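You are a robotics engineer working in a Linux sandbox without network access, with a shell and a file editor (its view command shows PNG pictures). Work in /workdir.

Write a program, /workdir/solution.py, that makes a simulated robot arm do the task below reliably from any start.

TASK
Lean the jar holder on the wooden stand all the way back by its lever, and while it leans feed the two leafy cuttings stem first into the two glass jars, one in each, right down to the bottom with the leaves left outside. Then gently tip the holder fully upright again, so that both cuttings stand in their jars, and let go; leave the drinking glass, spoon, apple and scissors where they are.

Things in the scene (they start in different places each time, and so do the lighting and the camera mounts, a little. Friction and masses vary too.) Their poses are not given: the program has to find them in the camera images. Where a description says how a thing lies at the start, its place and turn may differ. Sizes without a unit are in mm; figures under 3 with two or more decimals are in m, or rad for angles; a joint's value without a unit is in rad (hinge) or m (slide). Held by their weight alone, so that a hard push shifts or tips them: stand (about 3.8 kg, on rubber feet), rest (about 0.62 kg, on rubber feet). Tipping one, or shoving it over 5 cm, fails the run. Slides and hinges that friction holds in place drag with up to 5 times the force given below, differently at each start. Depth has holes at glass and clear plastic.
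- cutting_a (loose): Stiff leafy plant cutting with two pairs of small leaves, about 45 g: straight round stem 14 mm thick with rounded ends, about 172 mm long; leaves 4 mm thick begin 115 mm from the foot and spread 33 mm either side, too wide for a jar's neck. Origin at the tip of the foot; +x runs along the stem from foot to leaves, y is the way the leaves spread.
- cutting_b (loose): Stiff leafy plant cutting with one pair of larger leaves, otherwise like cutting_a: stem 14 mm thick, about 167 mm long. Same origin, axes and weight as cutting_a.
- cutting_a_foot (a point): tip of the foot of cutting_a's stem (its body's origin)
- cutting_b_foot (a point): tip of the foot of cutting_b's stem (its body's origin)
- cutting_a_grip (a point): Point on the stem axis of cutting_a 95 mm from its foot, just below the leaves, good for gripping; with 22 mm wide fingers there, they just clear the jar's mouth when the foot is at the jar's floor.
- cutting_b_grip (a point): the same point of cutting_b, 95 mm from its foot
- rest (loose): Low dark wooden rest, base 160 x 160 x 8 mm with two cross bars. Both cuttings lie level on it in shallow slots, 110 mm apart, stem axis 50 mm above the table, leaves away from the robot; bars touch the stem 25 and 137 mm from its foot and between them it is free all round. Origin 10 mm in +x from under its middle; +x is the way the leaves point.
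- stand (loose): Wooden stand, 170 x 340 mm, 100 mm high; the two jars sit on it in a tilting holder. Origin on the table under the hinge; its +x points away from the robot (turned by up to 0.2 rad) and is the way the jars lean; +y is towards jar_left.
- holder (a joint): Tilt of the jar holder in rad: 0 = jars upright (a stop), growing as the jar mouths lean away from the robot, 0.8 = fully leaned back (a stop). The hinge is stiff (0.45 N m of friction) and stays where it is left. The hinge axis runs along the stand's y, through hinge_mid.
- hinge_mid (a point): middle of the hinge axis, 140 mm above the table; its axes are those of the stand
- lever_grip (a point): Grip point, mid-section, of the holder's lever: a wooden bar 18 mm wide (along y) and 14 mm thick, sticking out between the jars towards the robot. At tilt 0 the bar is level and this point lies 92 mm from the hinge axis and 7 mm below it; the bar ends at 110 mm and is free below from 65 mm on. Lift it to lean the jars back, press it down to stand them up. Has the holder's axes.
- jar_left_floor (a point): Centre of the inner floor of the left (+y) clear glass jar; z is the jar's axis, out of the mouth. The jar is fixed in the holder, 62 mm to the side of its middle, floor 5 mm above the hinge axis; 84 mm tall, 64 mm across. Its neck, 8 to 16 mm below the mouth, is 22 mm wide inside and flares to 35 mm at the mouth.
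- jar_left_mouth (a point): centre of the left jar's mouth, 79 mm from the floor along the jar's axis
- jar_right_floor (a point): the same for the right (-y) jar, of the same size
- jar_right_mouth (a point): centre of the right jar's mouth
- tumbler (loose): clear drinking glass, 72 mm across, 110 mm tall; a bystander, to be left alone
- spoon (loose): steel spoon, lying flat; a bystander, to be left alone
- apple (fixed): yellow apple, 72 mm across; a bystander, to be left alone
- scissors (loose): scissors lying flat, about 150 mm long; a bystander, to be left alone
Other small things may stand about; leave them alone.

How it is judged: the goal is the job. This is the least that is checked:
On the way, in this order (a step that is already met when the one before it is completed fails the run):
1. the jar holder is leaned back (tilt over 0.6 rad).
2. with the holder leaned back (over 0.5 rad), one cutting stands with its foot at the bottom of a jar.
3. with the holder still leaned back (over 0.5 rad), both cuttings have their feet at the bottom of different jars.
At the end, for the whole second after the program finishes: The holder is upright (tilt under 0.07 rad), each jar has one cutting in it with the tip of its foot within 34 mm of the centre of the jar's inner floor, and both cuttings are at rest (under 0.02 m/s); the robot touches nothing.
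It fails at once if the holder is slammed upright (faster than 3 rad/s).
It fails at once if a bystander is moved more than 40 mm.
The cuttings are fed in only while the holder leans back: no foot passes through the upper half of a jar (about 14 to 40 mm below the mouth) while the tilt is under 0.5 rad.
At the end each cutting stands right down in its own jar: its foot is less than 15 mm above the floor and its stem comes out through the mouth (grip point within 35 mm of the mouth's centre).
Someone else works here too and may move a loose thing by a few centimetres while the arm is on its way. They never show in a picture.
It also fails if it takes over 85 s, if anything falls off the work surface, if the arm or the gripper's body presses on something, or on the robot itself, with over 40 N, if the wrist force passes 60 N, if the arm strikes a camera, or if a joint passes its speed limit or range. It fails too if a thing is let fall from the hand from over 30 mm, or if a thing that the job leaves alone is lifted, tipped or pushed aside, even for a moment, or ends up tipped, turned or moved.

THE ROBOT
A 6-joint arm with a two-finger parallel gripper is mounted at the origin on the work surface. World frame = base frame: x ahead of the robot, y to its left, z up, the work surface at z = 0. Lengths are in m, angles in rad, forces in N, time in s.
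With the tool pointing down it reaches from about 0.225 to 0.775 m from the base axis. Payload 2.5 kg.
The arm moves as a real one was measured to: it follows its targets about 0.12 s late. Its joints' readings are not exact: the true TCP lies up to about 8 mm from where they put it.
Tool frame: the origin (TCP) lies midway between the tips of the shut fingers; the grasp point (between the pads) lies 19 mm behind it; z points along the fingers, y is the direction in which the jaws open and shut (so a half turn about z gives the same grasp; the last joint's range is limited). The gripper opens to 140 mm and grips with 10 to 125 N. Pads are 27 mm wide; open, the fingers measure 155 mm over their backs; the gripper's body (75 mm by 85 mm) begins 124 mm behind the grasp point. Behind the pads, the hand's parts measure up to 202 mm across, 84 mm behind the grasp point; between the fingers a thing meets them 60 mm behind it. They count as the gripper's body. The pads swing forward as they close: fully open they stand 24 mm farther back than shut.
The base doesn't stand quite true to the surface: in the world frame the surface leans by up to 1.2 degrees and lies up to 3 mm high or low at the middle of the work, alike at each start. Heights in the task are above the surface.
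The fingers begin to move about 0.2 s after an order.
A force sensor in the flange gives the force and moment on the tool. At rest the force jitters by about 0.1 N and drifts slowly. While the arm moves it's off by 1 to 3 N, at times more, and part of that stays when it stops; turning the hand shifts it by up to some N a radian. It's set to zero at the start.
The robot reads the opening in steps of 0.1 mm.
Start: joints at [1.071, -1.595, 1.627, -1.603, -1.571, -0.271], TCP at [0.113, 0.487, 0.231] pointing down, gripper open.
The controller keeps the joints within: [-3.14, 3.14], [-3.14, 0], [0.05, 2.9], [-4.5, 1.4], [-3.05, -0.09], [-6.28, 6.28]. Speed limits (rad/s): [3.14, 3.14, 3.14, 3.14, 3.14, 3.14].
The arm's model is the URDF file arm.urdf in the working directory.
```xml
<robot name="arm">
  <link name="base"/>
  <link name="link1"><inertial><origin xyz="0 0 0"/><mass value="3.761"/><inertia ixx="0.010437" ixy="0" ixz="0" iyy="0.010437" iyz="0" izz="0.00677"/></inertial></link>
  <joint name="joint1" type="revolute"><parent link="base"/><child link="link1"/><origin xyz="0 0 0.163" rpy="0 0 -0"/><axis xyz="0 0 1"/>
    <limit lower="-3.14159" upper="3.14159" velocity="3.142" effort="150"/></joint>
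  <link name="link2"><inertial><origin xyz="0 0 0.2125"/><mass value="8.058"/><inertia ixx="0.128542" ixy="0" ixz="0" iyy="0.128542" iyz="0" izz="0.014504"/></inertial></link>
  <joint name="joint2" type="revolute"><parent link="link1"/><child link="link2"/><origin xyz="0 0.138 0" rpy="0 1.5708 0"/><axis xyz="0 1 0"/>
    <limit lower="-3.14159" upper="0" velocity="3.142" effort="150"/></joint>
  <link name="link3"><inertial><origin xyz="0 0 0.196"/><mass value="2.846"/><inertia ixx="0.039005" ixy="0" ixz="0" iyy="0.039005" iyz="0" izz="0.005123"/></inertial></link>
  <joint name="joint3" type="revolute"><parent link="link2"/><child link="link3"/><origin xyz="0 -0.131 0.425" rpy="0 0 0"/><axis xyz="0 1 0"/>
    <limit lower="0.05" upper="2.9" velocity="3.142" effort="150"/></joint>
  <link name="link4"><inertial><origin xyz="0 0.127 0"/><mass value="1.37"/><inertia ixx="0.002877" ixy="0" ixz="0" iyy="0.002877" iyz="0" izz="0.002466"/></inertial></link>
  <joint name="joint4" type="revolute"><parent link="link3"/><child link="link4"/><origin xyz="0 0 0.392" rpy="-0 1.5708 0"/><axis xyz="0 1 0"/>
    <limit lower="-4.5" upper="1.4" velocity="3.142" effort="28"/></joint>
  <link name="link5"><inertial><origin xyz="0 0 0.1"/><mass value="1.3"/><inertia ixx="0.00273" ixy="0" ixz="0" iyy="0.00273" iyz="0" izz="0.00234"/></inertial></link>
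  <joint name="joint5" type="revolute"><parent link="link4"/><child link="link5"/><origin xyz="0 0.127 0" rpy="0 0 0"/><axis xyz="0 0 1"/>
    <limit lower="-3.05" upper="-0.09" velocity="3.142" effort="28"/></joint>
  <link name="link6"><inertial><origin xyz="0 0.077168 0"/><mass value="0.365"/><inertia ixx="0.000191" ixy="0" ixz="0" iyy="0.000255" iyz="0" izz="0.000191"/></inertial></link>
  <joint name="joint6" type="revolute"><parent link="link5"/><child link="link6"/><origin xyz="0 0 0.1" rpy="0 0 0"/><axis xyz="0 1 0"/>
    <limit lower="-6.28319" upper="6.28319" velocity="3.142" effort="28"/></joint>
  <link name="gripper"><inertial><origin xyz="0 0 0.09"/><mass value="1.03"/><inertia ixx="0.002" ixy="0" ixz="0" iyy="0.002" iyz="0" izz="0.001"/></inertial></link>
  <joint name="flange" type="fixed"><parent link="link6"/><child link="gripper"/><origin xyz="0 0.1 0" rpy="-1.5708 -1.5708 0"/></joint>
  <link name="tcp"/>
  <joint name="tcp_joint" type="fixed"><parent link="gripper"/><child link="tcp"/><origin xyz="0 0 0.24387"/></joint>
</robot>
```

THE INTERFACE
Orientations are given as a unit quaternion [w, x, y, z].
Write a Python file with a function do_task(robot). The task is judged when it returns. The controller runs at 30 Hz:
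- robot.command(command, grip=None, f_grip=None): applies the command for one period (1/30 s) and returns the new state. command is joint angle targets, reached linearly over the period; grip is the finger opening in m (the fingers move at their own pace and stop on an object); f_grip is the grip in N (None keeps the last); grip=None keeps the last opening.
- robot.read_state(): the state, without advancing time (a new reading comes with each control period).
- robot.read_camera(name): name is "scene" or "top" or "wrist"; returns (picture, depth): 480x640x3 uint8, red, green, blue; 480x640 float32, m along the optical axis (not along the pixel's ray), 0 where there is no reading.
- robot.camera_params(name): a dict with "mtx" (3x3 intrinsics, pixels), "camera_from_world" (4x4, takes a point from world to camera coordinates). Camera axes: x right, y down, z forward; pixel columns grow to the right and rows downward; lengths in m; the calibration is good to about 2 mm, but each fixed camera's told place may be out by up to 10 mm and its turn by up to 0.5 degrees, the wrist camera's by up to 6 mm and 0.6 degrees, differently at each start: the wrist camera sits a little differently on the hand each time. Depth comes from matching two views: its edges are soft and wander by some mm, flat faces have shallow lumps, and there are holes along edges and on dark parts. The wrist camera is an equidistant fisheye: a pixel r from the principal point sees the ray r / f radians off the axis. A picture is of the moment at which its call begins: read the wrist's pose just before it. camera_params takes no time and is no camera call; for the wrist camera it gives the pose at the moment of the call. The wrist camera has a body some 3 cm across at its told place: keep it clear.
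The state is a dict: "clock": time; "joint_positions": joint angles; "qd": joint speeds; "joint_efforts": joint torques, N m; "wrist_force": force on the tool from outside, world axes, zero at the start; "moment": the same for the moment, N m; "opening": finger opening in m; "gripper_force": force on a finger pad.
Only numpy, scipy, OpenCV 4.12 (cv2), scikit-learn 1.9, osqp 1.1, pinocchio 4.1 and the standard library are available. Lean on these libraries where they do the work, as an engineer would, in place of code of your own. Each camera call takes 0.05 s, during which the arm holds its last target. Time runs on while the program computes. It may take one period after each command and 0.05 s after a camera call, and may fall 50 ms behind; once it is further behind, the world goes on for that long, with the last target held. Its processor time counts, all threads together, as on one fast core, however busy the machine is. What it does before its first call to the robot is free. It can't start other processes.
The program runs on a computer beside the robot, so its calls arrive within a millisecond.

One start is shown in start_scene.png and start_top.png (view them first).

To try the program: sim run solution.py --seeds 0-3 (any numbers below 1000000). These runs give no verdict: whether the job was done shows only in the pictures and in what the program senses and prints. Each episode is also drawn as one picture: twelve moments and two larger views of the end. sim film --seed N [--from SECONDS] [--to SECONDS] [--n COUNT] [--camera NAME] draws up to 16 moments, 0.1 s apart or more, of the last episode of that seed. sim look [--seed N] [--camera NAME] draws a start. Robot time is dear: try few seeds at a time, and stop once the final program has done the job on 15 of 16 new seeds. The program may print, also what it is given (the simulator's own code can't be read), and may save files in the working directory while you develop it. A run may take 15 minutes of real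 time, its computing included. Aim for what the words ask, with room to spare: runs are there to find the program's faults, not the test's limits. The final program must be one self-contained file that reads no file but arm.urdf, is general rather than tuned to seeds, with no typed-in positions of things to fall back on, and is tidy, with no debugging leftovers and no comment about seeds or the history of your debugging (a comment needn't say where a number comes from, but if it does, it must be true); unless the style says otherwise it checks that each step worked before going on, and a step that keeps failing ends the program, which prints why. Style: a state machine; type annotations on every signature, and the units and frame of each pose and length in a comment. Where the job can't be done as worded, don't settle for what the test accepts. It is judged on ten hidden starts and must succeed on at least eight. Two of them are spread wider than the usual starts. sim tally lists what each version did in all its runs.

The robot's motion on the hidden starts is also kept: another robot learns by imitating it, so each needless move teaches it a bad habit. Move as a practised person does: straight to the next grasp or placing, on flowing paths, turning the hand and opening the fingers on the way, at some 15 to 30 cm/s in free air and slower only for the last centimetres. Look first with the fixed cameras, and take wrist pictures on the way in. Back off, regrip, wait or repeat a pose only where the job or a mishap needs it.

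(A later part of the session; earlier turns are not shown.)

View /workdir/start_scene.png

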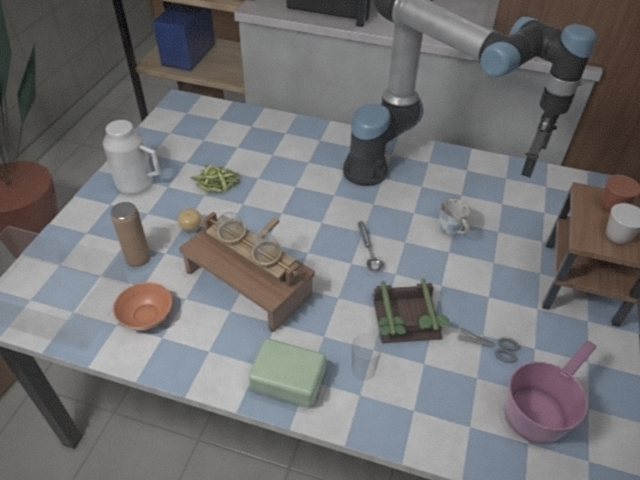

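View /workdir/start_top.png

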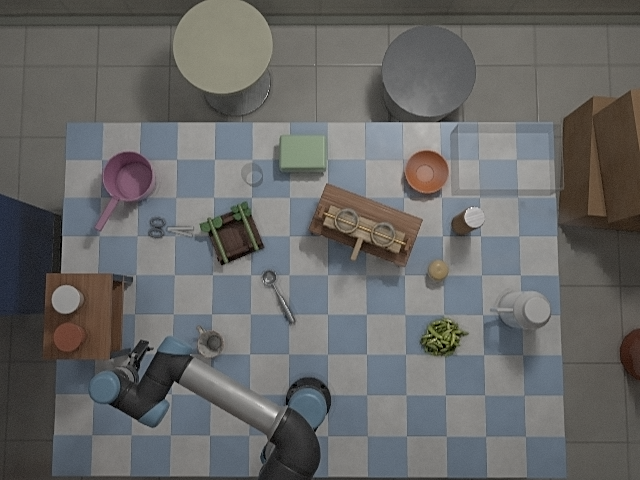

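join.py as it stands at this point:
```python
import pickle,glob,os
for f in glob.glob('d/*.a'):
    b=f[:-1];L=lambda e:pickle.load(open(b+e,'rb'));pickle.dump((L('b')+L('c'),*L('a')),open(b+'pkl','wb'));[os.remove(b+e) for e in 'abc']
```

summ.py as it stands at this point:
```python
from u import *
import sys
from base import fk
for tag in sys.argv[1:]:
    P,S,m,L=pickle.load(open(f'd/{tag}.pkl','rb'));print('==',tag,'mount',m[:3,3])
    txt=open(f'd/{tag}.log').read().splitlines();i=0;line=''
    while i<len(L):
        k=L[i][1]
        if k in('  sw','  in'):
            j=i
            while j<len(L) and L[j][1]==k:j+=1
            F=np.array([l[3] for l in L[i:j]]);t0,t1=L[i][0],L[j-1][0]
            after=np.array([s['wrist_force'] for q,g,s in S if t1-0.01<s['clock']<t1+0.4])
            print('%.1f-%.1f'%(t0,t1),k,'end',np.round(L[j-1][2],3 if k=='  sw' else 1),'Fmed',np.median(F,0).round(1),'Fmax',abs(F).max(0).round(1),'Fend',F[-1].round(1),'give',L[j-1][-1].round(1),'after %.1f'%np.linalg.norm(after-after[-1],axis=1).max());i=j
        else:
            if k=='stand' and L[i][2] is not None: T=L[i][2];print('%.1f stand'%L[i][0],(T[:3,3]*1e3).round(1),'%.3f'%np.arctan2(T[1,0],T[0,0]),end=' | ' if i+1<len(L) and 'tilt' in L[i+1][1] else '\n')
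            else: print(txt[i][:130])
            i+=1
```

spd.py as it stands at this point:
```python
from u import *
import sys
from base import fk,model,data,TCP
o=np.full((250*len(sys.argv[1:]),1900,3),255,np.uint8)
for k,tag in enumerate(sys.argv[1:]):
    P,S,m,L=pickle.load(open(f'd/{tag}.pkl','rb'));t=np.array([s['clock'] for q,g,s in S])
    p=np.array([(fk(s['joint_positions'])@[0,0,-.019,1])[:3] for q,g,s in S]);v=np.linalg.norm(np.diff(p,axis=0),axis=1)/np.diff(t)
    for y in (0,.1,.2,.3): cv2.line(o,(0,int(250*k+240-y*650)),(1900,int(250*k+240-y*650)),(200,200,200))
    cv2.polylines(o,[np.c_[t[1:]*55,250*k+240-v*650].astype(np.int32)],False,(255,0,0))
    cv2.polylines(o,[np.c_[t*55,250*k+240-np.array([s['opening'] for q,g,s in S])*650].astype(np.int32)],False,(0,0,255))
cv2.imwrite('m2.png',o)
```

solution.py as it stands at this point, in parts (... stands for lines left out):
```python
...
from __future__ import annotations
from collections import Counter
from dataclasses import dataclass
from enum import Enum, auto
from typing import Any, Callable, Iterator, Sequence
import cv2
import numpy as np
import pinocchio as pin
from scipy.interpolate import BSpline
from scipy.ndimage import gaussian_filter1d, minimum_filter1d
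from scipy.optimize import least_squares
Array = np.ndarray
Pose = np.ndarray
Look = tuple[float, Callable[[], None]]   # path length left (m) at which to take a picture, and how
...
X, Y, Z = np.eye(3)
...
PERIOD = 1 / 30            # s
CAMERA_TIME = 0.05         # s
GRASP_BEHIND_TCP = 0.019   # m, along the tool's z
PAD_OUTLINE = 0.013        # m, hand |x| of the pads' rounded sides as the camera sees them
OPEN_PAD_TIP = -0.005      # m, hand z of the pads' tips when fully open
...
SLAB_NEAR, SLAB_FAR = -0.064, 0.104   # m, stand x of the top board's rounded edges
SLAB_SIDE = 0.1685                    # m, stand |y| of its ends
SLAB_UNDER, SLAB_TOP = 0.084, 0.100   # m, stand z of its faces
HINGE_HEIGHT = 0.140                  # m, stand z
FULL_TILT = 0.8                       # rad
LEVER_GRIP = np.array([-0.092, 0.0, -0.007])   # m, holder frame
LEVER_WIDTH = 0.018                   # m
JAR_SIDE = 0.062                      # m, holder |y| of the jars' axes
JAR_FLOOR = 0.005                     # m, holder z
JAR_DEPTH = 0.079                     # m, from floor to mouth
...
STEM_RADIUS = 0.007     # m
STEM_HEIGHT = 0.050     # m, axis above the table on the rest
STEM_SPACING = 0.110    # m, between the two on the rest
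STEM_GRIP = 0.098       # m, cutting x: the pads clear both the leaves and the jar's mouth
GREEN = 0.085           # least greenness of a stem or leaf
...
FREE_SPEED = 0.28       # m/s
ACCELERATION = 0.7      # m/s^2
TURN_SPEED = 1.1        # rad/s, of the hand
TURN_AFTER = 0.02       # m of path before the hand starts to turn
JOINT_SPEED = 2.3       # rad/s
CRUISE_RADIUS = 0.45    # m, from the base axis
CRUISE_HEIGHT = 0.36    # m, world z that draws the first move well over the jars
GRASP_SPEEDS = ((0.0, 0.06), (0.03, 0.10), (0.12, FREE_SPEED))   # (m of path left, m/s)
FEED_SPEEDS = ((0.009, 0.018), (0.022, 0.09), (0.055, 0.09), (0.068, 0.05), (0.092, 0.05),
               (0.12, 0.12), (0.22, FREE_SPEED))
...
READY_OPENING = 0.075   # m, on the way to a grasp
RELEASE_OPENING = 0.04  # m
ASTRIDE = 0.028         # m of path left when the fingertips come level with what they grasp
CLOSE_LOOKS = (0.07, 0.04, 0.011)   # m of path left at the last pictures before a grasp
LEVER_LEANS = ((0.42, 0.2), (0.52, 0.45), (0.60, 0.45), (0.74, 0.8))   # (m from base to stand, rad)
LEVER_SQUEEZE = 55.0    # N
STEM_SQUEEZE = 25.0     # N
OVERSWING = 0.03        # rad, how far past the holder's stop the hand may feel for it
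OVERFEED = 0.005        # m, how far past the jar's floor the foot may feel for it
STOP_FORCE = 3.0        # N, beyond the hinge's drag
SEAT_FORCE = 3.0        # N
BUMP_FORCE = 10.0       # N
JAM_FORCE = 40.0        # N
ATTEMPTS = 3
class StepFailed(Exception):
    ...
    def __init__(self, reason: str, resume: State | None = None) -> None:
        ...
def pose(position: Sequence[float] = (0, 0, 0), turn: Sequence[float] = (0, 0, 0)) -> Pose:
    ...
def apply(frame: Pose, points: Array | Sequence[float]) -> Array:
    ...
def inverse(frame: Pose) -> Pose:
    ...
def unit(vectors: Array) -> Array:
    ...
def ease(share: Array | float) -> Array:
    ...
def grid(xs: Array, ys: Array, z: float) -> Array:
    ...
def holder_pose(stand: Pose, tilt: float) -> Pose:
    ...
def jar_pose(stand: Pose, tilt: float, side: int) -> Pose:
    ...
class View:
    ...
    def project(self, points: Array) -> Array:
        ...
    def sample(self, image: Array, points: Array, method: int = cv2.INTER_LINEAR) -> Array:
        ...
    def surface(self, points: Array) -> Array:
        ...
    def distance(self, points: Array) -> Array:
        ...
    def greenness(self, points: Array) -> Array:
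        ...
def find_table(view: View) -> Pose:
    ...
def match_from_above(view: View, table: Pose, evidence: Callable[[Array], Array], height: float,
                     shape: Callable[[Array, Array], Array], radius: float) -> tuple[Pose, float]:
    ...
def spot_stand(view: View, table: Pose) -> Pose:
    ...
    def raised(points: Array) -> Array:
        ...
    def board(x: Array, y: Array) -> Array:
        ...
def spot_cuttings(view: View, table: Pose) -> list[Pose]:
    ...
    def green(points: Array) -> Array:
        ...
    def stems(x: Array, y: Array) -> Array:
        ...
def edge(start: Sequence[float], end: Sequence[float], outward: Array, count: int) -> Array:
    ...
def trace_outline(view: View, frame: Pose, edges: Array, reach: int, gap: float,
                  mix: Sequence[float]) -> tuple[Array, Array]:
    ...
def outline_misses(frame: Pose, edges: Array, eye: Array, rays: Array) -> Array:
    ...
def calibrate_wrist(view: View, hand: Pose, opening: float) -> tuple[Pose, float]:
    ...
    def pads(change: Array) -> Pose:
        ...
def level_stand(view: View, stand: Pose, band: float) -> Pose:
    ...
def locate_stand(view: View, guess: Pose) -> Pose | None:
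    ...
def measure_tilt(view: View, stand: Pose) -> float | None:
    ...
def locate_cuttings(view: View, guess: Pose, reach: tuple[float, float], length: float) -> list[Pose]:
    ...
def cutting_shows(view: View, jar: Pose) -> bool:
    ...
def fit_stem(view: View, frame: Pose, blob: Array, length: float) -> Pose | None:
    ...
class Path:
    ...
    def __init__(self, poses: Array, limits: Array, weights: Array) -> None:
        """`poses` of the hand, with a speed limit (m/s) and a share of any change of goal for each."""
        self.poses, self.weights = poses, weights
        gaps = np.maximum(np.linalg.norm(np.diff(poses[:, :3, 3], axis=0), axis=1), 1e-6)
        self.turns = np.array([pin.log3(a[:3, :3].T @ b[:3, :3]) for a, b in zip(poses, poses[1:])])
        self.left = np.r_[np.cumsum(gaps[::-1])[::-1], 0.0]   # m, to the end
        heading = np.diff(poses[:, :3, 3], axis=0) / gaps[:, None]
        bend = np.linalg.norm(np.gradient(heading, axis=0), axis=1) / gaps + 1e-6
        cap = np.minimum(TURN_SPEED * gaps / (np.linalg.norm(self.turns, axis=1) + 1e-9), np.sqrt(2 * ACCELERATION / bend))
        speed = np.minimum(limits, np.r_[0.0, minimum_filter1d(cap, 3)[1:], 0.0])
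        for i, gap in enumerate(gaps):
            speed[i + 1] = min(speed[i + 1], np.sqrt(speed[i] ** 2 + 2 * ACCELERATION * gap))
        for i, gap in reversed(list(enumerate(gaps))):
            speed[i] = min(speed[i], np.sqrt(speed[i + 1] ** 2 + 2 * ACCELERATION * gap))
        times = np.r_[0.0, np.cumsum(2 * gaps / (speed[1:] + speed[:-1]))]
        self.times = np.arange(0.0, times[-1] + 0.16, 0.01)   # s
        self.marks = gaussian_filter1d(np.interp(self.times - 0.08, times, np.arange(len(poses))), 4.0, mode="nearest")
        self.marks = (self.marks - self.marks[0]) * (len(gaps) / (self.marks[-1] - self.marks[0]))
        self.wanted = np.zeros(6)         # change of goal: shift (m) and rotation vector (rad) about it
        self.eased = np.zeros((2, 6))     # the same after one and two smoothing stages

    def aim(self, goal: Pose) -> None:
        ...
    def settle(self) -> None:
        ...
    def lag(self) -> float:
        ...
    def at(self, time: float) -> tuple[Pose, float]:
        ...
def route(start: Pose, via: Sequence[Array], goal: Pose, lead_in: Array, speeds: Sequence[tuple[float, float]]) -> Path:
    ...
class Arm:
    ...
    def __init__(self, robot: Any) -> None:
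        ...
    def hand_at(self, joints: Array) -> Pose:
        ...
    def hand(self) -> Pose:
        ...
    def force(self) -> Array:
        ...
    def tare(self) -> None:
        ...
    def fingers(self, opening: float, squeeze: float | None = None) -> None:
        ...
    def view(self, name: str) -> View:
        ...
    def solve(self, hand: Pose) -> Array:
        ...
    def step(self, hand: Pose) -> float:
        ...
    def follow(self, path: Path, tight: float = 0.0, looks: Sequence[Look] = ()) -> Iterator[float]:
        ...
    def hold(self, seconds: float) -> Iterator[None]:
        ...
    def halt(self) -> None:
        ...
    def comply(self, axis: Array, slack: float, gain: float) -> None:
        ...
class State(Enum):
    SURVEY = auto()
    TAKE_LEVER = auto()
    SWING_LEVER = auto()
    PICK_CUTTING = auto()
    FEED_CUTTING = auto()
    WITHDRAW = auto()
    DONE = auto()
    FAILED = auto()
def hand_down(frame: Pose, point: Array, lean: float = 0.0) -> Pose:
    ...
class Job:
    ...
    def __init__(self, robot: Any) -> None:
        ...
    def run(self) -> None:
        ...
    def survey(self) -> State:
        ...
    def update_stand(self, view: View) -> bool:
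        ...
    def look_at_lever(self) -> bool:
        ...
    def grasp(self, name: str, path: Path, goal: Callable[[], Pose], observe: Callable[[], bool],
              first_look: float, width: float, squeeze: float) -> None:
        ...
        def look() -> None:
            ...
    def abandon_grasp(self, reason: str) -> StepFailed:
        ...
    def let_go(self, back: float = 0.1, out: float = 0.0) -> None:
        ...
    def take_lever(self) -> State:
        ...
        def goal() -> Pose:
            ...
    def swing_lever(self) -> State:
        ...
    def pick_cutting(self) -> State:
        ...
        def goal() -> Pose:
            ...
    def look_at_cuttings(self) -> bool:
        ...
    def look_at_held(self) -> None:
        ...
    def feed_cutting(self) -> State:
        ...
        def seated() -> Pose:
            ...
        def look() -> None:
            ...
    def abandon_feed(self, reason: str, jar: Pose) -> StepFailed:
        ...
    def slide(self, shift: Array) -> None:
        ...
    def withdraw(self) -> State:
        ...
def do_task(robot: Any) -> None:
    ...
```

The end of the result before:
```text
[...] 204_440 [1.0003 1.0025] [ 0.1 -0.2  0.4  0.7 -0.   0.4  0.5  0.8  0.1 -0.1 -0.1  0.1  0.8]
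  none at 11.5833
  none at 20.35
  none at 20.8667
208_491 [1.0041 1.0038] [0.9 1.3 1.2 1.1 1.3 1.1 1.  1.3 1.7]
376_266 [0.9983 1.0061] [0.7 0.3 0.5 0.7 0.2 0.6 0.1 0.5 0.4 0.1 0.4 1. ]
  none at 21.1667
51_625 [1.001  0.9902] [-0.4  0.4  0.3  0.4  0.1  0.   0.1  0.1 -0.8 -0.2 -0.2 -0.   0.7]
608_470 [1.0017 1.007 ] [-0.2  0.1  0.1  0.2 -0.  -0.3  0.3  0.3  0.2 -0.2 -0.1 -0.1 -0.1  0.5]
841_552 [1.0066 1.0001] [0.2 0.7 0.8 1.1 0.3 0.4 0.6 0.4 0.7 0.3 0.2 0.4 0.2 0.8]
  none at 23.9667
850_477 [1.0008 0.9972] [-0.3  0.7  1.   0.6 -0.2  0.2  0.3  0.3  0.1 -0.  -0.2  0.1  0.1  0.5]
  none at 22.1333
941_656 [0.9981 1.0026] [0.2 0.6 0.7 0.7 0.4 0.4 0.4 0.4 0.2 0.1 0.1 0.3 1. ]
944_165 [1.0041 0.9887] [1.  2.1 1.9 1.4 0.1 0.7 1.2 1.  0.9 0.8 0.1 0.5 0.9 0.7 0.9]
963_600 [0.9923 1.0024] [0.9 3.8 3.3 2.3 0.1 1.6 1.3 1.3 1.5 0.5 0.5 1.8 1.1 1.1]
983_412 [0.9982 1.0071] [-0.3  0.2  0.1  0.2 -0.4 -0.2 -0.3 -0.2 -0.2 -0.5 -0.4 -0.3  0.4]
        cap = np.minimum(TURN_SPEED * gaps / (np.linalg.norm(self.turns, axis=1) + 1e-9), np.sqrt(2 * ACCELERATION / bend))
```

```bash
cd /workdir; python3 - <<'E'
exec(open('ed.py').read())
rep("        cap = np.minimum(TURN_SPEED * gaps / (np.linalg.norm(self.turns, axis=1) + 1e-9), np.sqrt(2 * ACCELERATION / bend))","        twist = np.linalg.norm(self.turns, axis=1) / gaps + 1e-6   # rad/m\n        cap = np.minimum(TURN_SPEED / twist, np.sqrt(2 * ACCELERATION / bend))   # m/s")
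rep("/ gaps + 1e-6\n","/ gaps + 1e-6   # 1/m\n")
save()
E
python3 mk.py; rm -f d/963_600.pkl d/944_165.pkl d/941_656.pkl d/608_470.pkl d/841_552.pkl d/983_412.pkl
cp dev.py fault.py; cat >> fault.py <<'E'
_lc=Job.look_at_cuttings;_us=Job.update_stand;_af=Job.abandon_feed;N=[0,True]
def lc(s):
    N[0]+=1
    return _lc(s) and N[0]>4
def us(s,v):
    r=_us(s,v)
    if r and N[1] and len(s.cuttings)==1: s.stand=s.stand@pose((0,0.022,0))
    return r
def af(s,*a): N[1]=False;return _af(s,*a)
Job.look_at_cuttings=lc;Job.update_stand=us;Job.abandon_feed=af
E
touch STILL; sim run fault.py --seeds 11 | tee out0.txt; sim run dev.py --seeds 10,14 | tee out.txt | grep -v drawn; rm STILL; python3 join.py; T=$(awk '/tag/{print $2}' out.txt); python3 summ.py $T $(awk '/tag/{print $2}' out0.txt)| grep -E "==|sw|  in|None|closed|cutting$"; python3 spd.py $T; python3 - $T <<'E'
exec(open('t4.py').read().split('rng=')[0])
rows=[]
for tag in sys.argv[1:]:
    P,S,m,L=pickle.load(open(f'd/{tag}.pkl','rb'));ref=[l[2] for l in L if l[1]=='stand' and l[2] is not None][-1];print([p[0] for p in P[-5:]])
    v=V(*P[-4][2:],fish=False);u=v.project(apply(ref,[0,0,.22])).astype(int);c=lambda p:p[3][u[1]-45:u[1]+45,u[0]-60:u[0]+60,::-1]
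    rows.append(cv2.resize(np.hstack([c(P[-4]),c(P[-1]),np.clip(cv2.absdiff(c(P[-4]),c(P[-1])).astype(int)*3,0,255).astype(np.uint8)]),None,fx=5,fy=5,interpolation=cv2.INTER_CUBIC))
cv2.imwrite('m.png',np.vstack(rows))
E
```

View /workdir/m.png

View /workdir/m2.png

```text
seed 11: ran (36.03 s, 0.05 s of it while the program computed)
  peaks (forces smoothed over 0.04 s; joint_speed as a share of its limit): {'wrist_N': 14.38, 'joint_speed': 0.63}
  printed:
    PICK_CUTTING failed: the wrist camera does not show the cutting.
    FEED_CUTTING failed: the foot stuck 80 mm above the jar's floor.
    Both cuttings stand in the upright jars.
    tag 944_165
seed 11 drawn, picture: /workdir/pics/film_21_11.png
1 run
seed 10: ran (32.73 s)
  peaks (forces smoothed over 0.04 s; joint_speed as a share of its limit): {'wrist_N': 18.48, 'joint_speed': 0.61}
  printed:
    Both cuttings stand in the upright jars.
    tag 608_470
seed 14: ran (33.03 s, 0.07 s of it while the program computed)
  peaks (forces smoothed over 0.04 s; joint_speed as a share of its limit): {'wrist_N': 20.4, 'joint_speed': 0.72}
  printed:
    Both cuttings stand in the upright jars.
    tag 941_656
2 run
== 608_470 mount [ 0.0038 -0.0025 -0.0022]
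3.0 stand [ 573.6 -207.2  -11.6] -0.072 | 2.9667 tilt None
4.5667 closed 0.0160 [0. 0. 0.] [-4.7  2.4  5.4]
4.6-6.4   sw end 0.831 Fmed [-6.4 -2.3 -6.4] Fmax [12.1  3.6  9.3] Fend [-6.  -2.8 -8.6] give [-0.9 -0.   0.6] after 10.0
10.2500 closed 0.0124 [0. 0. 0.] [-0.6 -0.1  3.5]
13.6-15.1   in end [-0.1  0.   1.3] Fmed [-0.   0.8 -0.1] Fmax [1.  2.  3.8] Fend [0.6 0.6 3.8] give [0. 0. 0.] after 5.5
19.5500 closed 0.0124 [0. 0. 0.] [-0.5  0.2  3.6]
22.9-24.5   in end [ 0.1  0.  -0.1] Fmed [ 0.6 -0.4  0.4] Fmax [1.7 1.4 4.7] Fend [ 0.5 -0.4  4.7] give [0. 0. 0.] after 5.9
27.2167 closed 0.0160 [0. 0. 0.] [0.7 1.2 1.9]
27.2-28.9   sw end -0.008 Fmed [5.6 4.2 5.5] Fmax [13.2  6.  13.6] Fend [-1.6  6.  13.6] give [ 1.2  1.3 -0. ] after 21.1
== 941_656 mount [-0.0013 -0.0027  0.001 ]
4.5667 closed 0.0160 [-0.      0.0002  0.    ] [-5.   4.1  8.3]
4.6-6.5   sw end 0.83 Fmed [-6.9 -1.8 -7.2] Fmax [13.2  5.2  9.5] Fend [-5.8 -2.9 -8.3] give [-0.9 -0.1  0.7] after 10.1
10.5500 closed 0.0124 [0. 0. 0.] [-0.5 -0.4  3.1]
13.8-15.4   in end [-0.  -0.   1.1] Fmed [-0.6 -0.1  0.5] Fmax [1.6 1.  5.9] Fend [-0.8 -0.1  5.9] give [0. 0. 0.] after 7.9
19.9167 closed 0.0124 [0. 0. 0.] [0.  0.7 2.5]
22.3667 stand None
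23.1-24.7   in end [-0.2  0.   1.1] Fmed [ 0.5 -1.1 -0.4] Fmax [1.1 1.9 3.4] Fend [ 0.2 -1.2  3.4] give [0. 0. 0.] after 6.0
27.4833 closed 0.0159 [0. 0. 0.] [-0.7  1.1  2.5]
27.5-29.1   sw end -0.007 Fmed [7.7 3.9 7.4] Fmax [12.9  6.4 15. ] Fend [ 3.6  6.4 15. ] give [ 1.   1.2 -0.1] after 23.1
== 944_165 mount [-0.0037 -0.0043 -0.002 ]
4.2000 closed 0.0160 [0.     0.0001 0.    ] [-3.7  5.6  6.5]
4.2-6.1   sw end 0.829 Fmed [-7.2  2.2 -1.8] Fmax [13.8  4.   5.6] Fend [-7.7  1.4 -1.2] give [-1.2  0.6  0.8] after 10.2
11.5667 closed 0.0124 [0. 0. 0.] [-0.1  0.2  2.1]
14.9-15.1   in end [-0.4 -0.8 79.8] Fmed [ 0.3 -0.1  0.7] Fmax [ 0.6  0.7 12.9] Fend [ 0.3 -0.1 12.9] give [0. 0. 0.] after 20.0
17.0-18.5   in end [-0.1  0.   2.1] Fmed [-0.  -0.5 -0.1] Fmax [1.3 1.3 4.6] Fend [-0.4 -0.1  4.6] give [0. 0. 0.] after 6.8
22.8000 closed 0.0124 [0. 0. 0.] [ 0.1 -1.   2.6]
26.1-27.6   in end [-0.  -0.   1.2] Fmed [ 0.2 -0.2  0.5] Fmax [0.9 1.2 4.9] Fend [ 0.2 -1.1  4.9] give [0. 0. 0.] after 6.0
30.4000 closed 0.0160 [0.     0.0001 0.    ] [1.3 3.  1.8]
30.4-32.1   sw end -0.013 Fmed [4.9 1.3 2.6] Fmax [10.6  4.9  9.4] Fend [-0.   1.   9.4] give [0.5 0.  0.1] after 13.7
['wrist', 'scene', 'scene', 'scene', 'scene']
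['wrist', 'scene', 'scene', 'scene', 'scene']
```

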